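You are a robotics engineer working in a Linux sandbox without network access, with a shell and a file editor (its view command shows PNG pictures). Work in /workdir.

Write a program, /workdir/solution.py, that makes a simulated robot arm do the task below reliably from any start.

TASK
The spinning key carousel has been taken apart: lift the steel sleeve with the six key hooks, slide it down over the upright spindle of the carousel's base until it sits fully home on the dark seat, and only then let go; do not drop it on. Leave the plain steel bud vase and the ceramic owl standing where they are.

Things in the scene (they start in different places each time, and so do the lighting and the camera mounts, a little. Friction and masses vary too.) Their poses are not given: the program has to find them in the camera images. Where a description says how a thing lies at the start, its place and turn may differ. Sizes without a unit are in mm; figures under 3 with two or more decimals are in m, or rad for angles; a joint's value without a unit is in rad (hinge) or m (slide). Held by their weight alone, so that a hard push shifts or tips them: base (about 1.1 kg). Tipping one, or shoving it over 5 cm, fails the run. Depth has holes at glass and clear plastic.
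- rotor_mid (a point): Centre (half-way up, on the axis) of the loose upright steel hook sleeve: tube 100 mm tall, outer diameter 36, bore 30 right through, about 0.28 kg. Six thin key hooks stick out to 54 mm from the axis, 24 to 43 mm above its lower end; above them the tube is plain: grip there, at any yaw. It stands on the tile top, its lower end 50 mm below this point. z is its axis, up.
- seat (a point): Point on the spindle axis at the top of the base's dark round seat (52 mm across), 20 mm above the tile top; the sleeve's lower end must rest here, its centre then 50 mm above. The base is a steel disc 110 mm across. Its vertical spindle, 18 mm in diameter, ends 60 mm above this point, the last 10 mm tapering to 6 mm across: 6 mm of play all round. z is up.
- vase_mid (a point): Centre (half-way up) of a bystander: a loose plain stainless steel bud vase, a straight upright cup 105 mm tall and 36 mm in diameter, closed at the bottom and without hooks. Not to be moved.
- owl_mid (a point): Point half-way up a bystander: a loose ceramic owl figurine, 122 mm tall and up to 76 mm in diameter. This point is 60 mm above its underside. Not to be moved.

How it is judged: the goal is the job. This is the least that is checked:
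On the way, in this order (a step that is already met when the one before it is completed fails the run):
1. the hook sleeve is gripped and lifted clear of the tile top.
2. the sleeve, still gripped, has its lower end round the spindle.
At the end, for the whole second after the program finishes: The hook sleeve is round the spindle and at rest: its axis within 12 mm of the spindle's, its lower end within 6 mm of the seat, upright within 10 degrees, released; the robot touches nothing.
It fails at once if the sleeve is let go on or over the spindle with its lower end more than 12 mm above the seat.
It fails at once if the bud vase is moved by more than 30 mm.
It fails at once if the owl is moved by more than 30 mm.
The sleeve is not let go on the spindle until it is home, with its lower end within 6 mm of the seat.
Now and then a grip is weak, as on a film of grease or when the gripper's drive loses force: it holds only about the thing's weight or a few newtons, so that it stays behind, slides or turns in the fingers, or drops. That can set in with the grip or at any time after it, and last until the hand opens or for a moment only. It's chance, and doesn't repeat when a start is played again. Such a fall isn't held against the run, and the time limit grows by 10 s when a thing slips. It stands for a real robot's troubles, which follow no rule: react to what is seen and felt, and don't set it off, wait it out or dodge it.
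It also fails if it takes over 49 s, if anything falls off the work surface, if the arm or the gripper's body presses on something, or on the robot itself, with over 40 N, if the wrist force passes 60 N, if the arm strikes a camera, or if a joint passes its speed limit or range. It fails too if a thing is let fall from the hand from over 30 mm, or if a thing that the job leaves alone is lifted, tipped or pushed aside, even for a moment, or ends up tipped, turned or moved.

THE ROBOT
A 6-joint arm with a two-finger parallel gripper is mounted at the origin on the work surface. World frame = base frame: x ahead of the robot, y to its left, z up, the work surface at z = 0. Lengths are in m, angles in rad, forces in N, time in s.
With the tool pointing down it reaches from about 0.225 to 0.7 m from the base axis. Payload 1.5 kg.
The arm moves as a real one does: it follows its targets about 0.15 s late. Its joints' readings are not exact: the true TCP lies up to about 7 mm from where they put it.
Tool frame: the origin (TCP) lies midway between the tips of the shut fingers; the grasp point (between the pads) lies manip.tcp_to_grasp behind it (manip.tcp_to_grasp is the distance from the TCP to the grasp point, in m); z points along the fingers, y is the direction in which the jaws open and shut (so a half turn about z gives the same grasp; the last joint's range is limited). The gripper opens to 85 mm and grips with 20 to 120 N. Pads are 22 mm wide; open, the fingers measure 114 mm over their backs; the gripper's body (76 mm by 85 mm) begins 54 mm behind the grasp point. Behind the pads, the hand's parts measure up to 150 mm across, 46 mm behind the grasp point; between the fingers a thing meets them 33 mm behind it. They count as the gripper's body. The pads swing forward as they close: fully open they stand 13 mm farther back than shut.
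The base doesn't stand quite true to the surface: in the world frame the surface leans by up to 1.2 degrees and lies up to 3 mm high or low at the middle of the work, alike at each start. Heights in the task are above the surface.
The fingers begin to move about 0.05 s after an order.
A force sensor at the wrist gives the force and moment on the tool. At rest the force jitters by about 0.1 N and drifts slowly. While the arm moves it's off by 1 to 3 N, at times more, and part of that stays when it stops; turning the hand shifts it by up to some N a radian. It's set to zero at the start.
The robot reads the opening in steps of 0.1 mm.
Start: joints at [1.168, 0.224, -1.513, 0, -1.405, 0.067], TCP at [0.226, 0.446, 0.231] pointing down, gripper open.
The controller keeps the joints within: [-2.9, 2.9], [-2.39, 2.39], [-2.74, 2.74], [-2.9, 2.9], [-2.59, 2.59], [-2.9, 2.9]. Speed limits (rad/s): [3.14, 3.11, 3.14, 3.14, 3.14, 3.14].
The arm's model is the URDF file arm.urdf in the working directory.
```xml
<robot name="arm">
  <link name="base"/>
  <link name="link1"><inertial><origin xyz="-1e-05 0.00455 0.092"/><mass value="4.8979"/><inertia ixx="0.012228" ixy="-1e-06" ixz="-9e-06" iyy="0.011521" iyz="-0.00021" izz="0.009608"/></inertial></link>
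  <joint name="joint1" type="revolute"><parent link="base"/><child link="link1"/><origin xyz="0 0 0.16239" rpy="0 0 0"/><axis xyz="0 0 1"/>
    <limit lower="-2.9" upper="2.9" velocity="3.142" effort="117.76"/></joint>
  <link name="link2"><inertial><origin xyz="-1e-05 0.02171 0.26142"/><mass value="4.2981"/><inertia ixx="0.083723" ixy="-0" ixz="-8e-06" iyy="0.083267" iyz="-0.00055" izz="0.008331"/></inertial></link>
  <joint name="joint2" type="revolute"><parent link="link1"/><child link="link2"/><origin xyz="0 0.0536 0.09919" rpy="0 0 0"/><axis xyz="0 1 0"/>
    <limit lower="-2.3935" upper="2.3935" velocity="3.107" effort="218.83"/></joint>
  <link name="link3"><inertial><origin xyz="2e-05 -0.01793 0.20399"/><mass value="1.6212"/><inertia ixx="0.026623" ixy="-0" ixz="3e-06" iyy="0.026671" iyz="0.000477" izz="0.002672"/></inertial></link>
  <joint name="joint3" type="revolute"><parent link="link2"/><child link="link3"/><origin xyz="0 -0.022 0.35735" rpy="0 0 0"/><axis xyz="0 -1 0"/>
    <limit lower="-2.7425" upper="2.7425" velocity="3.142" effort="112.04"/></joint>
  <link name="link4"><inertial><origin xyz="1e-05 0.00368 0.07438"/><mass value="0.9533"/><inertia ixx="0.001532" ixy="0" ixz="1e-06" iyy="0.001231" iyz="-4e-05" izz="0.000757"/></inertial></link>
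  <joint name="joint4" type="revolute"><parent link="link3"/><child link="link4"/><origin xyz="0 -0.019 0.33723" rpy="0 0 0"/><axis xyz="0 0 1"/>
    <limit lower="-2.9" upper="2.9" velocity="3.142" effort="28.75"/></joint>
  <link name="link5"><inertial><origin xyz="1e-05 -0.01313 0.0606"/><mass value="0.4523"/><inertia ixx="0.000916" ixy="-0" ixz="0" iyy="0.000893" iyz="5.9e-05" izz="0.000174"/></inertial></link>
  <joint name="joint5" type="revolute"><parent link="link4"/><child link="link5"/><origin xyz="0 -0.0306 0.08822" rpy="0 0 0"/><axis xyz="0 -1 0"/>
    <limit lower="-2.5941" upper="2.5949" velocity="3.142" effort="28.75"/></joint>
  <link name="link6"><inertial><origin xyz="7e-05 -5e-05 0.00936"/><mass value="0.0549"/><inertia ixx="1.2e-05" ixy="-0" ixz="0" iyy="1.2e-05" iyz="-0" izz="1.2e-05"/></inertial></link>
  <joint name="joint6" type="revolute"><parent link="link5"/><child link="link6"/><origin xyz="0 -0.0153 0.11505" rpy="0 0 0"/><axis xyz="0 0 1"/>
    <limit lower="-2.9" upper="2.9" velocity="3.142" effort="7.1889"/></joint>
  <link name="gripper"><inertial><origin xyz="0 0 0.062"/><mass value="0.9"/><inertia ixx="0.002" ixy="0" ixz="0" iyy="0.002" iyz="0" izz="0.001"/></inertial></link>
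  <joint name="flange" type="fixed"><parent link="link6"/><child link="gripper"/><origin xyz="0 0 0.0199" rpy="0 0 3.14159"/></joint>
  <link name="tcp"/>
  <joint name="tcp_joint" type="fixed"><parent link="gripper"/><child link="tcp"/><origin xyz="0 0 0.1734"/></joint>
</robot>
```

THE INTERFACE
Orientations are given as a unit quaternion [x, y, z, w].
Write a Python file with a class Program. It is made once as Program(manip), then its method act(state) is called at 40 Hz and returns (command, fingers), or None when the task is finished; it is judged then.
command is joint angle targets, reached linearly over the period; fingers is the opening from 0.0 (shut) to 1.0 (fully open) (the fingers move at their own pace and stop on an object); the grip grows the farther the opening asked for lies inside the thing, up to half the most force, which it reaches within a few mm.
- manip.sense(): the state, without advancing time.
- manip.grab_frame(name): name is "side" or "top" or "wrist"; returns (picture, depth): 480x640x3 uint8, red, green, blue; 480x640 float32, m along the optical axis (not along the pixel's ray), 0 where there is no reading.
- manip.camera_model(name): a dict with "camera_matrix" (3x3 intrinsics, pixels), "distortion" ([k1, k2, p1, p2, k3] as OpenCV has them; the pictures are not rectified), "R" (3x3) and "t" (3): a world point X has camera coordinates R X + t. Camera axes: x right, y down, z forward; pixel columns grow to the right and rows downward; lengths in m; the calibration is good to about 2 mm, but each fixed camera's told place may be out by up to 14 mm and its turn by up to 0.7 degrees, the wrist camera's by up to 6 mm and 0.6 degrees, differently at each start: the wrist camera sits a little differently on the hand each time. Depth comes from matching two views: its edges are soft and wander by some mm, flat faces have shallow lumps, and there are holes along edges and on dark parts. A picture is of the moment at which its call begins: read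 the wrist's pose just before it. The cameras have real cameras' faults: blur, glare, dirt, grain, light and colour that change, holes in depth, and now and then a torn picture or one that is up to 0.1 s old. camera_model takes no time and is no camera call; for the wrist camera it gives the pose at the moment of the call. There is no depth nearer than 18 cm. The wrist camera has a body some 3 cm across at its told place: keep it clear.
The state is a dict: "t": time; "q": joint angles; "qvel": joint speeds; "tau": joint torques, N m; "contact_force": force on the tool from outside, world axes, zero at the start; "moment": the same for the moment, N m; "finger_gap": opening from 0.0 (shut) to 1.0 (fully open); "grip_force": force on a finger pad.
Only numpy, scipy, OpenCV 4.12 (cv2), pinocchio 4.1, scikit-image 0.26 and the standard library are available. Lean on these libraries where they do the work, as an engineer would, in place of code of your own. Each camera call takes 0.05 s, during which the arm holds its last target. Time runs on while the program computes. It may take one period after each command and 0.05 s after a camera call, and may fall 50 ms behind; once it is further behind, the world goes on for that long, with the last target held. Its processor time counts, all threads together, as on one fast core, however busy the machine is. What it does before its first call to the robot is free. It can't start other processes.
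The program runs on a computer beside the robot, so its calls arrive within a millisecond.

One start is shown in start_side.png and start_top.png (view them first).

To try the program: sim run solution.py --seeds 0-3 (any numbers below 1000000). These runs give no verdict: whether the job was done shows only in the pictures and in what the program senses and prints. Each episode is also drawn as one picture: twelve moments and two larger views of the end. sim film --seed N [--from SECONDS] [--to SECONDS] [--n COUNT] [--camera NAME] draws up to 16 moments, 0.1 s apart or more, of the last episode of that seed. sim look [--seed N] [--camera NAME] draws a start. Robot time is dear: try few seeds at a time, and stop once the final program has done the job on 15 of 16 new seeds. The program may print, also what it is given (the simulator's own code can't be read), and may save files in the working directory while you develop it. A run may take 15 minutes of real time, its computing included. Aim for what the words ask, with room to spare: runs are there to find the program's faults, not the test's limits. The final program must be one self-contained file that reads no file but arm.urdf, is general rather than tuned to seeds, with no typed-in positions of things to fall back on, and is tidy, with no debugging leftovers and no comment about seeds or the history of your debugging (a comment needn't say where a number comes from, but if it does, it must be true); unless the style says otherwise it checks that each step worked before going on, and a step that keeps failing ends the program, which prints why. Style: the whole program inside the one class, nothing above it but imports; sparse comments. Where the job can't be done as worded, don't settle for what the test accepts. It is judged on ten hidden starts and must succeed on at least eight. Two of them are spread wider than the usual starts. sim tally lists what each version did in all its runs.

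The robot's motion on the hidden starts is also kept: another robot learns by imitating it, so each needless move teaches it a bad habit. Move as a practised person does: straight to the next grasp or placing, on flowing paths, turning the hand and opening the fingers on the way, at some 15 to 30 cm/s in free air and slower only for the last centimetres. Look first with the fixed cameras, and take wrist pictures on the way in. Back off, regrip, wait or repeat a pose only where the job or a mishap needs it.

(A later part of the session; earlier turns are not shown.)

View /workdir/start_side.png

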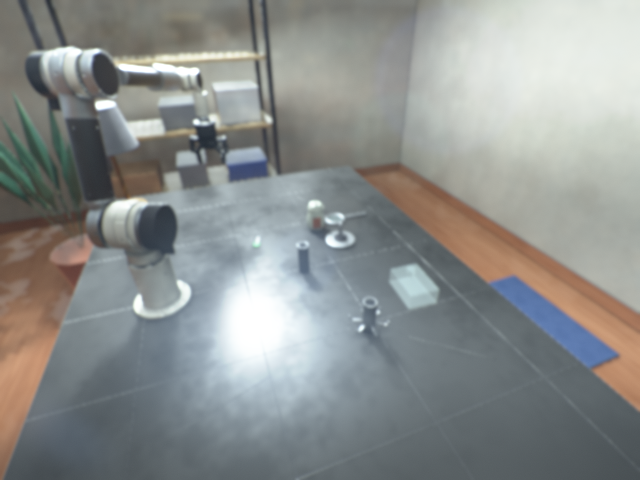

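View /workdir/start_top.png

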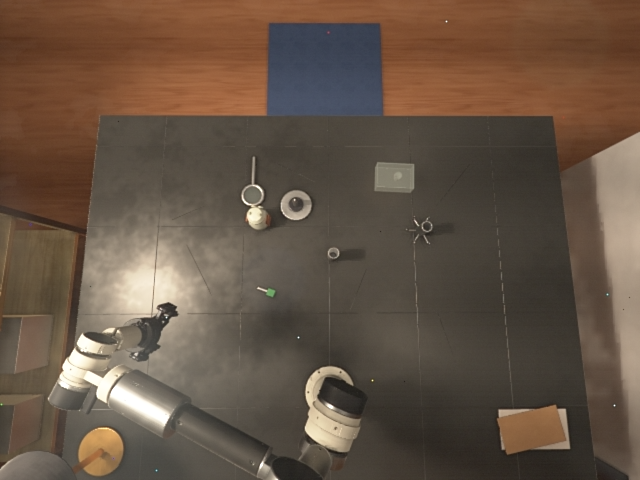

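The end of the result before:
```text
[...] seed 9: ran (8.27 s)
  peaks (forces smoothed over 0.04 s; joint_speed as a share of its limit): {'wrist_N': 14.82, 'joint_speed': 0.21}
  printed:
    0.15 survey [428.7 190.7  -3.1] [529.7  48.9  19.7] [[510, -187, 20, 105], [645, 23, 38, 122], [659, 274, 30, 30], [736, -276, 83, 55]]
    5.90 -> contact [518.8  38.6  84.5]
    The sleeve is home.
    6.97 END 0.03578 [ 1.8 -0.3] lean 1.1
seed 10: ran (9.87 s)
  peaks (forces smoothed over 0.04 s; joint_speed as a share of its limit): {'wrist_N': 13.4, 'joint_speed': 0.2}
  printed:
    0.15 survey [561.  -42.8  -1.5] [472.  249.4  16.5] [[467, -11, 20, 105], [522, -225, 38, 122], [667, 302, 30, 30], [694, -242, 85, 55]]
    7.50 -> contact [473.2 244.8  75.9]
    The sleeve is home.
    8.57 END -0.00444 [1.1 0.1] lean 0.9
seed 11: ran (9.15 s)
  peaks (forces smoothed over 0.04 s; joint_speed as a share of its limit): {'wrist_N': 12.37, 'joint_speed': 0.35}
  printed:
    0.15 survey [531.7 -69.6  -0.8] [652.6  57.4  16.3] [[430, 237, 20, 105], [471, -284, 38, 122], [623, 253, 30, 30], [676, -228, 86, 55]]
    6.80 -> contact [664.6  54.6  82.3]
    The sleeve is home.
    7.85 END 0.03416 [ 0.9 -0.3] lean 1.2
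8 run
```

```bash
cd /workdir; cat > inj_tail.py <<'E'

Dbg=Program
class Program(Dbg):
    t0=None
    PLAN=__PLAN__
    def inject(s,r):
        if s.hold is not None and s.t0 is None: s.t0=s.state['t']
        if s.t0 is not None:
            a,d,f=s.PLAN[s.key]
            if a<=s.state['t']-s.t0<a+d: return r[0],f
        return r
E
cat > inj.sh <<'E'
cat solution.py dbg_tail.py > inj.py; sed "s/__PLAN__/$1/" inj_tail.py >> inj.py; sim run inj.py --seeds $2 > o.txt; grep -vE "^ +[0-9.]+ +(seat \[)|printed" o.txt
E
sh inj.sh "{'0.01522':(0,.5,.46),'0.04374':(1.0,.4,.5),'0.00325':(1.9,.4,.46),'0.01756':(.9,.4,.46)}" 0-3
```

```text
seed 0: ran (11.57 s)
  peaks (forces smoothed over 0.04 s; joint_speed as a share of its limit): {'wrist_N': 12.37, 'joint_speed': 0.21}
    0.15 survey [479.6  67.9   4.4] [500.2 294.4  21. ] [[523, -303, 20, 105], [623, 70, 38, 122], [673, 262, 30, 30], [744, -287, 86, 55]]
    1.62 stand [469.2  61.1   1.4] 0.99 0.12
    1.88 stand [468.9  61.    1.7] 0.99 0.16
    2.10 stand [468.4  60.7   1.8] 0.99 0.19
    2.80 -> arrived [469.   62.2  70.5]
    3.7 s: the sleeve slipped out; looking for it.
    4.05 -> arrived [471.5  91.2 171.8]
    4.30 loose 0.98 0.15 [470.2  59.2   1.8] [ -1.8   0.9 100. ] 1.2012075706709953
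    4.35 stand [468.7  58.3   1.8] 0.99 0.15
    4.42 stand [468.6  58.9   1.6] 0.99 0.16
    4.83 stand [468.4  58.6   2.1] 1.00 0.14
    5.50 -> arrived [468.5  60.2  70.3]
    6.88 close True 0.99 0.44 [ 0.2  1.9 61.6] [ -0.5   0.5 -57.3] [139.8 110.1]
    7.10 close True 0.99 0.45 [ 0.1  1.8 61.5] [ -0.2   0.6 -57.3] [ 80.3 116.9]
    7.28 close True 0.99 0.44 [ 0.2  1.9 61.5] [ -0.5   0.8 -57.3] [ 36.2 108.8]
    7.42 close True 0.99 0.46 [ 0.2  2.1 61.5] [ -0.3   0.7 -57.3] [14.  93.6]
    9.20 -> contact [491.7 289.   80.4]
    9.25 close True 0.98 0.48 [-0.2  1.8 61.7] [ -0.2   0.6 -57.3] [ 1.5 -0.1]
    10.03 -> arrived [491.8 288.9 135.4]
    10.28 close True 0.99 0.12 [492.5 285.9  18.8] [ 0.9 -0.3]
    The sleeve is home.
    10.28 END 0.01522 [ 0.9 -0.3] lean 0.7
seed 1: ran (13.3 s)
  peaks (forces smoothed over 0.04 s; joint_speed as a share of its limit): {'wrist_N': 12.02, 'joint_speed': 0.27}
    0.15 survey [ 635.6 -134.7   -7.2] [542.3  93.4  11.3] [[499, 230, 20, 105], [488, -168, 38, 122], [668, 307, 28, 28], [717, -276, 80, 55]]
    2.52 stand [ 642.8 -154.1    2.6] 0.97 0.13
    2.77 stand [ 642.4 -153.3    2.5] 0.97 0.25
    3.00 stand [ 642.1 -153.     2.9] 0.98 0.22
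    3.70 -> arrived [ 642.5 -152.4   71.5]
    5.12 close True 0.98 0.48 [ 0.4 -2.9 60.6] [ -0.5  -0.4 -57.3] [139.5 113.1]
    5.35 close False 1.00 0.00 [ 0.4 -2.9 60.6] [ -0.5  -0.4 -57.3] [ 79.7 120.4]
    5.53 close False 0.99 0.00 [ 0.4 -2.9 60.6] [ -0.5  -0.4 -57.3] [ 36.3 110.2]
    5.5 s: the sleeve slipped out; looking for it.
    5.88 -> arrived [549.4  72.3 171.6]
    6.12 loose 0.97 0.18 [593.   -5.5  -0.2] [ -0.9   1.4 100. ] 0.686726742479029
    6.17 stand [592.4  -5.   -0.3] 0.98 0.18
    6.53 stand [592.5  -4.9  -0.1] 0.99 0.21
    6.85 stand [592.7  -4.    0.1] 0.98 0.18
    7.53 -> arrived [592.9  -4.4  68.8]
    8.57 close True 1.00 0.42 [ 1.6 -2.8 60.9] [ -1.4  -0.2 -57.3] [89.5 71.7]
    8.95 close True 0.99 0.40 [ 1.3 -2.6 61.2] [ -1.7  -0.2 -57.3] [ 49.9 123.8]
    9.15 close True 0.98 0.41 [ 1.5 -2.7 61.1] [ -2.   -0.  -57.3] [ 16.3 114. ]
    9.28 close True 0.98 0.40 [ 1.4 -3.1 61. ] [ -1.7   0.  -57.3] [ 3.3 98.8]
    10.93 -> contact [548.9  74.3  80.3]
    10.97 close True 0.98 0.40 [ 1.4 -2.7 61.1] [ -1.7  -0.1 -57.3] [0.6 0.2]
    11.75 -> arrived [548.5  74.1 135.3]
    12.00 close True 0.99 0.14 [550.9  76.2  19.1] [0.4 0.6]
    The sleeve is home.
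    12.00 END 0.04374 [0.4 0.6] lean 1.4
seed 2: ran (8.12 s)
  peaks (forces smoothed over 0.04 s; joint_speed as a share of its limit): {'wrist_N': 28.34, 'joint_speed': 0.19}
    0.15 survey [627.1  19.9   0.6] [608.6 249.4  17.2] [[470, -243, 20, 105], [473, -18, 38, 122], [732, 288, 29, 29], [747, -315, 86, 55]]
    2.08 stand [612.8  12.4   2.6] 0.99 0.14
    2.33 stand [612.6  12.7   1.9] 0.98 0.26
    2.55 stand [612.3  12.9   1.9] 0.99 0.22
    3.25 -> arrived [612.2  14.2  70.8]
    4.62 close True 0.99 0.45 [-0.1  2.2 62.5] [ -0.   -0.3 -57.3] [143.  106.5]
    4.85 close True 0.99 0.45 [-0.2  1.9 62.6] [  0.   -0.2 -57.3] [ 77.3 118.3]
    5.03 close True 0.99 0.45 [-0.2  1.9 62.5] [  0.3  -0.1 -57.3] [ 35.5 109.6]
    5.17 close True 1.00 0.44 [-0.3  1.8 62.5] [  0.4   0.4 -57.3] [11.6 94.4]
    6.0 s: the sleeve slipped out; looking for it.
    6.58 -> arrived [594.7 239.4 166.6]
    6.83 loose 0.99 0.15 [595.9 235.7  18.1] [-1.5  3.5 99.9] 1.2813392653414726
    The sleeve is home.
    6.83 END 0.00325 [ 0.5 -0.1] lean 1.3
seed 3: ran (7.08 s, 0.06 s of it while the program computed)
  peaks (forces smoothed over 0.04 s; joint_speed as a share of its limit): {'wrist_N': 12.06, 'joint_speed': 0.19}
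    0.15 survey [619.4   9.8   1.5] [403.4 304.3  14.2] [[487, -233, 20, 105], [473, -56, 38, 122], [657, 268, 29, 29], [699, -259, 83, 55]]
    2.08 stand [618.5  14.3   4. ] 0.99 0.15
    2.33 stand [618.4  13.9   4.3] 0.98 0.29
    2.58 stand [618.4  13.6   4.3] 0.98 0.19
    3.25 -> arrived [618.4  15.9  73.8]
    5.0 s: the sleeve slipped out; looking for it.
    5.72 loose 0.99 0.14 [477.9 187.9  60.8] [-58.2  67.3 -45.6] 116.01924756174067
    Stopped: the sleeve has toppled where the hand cannot safely take it.
    5.72 END 0.01756 [144.1  38.6] lean 116.0
seed 0 drawn, picture: /workdir/pics/film_24_0.png
seed 1 drawn, picture: /workdir/pics/film_24_1.png
seed 2 drawn, picture: /workdir/pics/film_24_2.png
seed 3 drawn, picture: /workdir/pics/film_24_3.png
4 run
```

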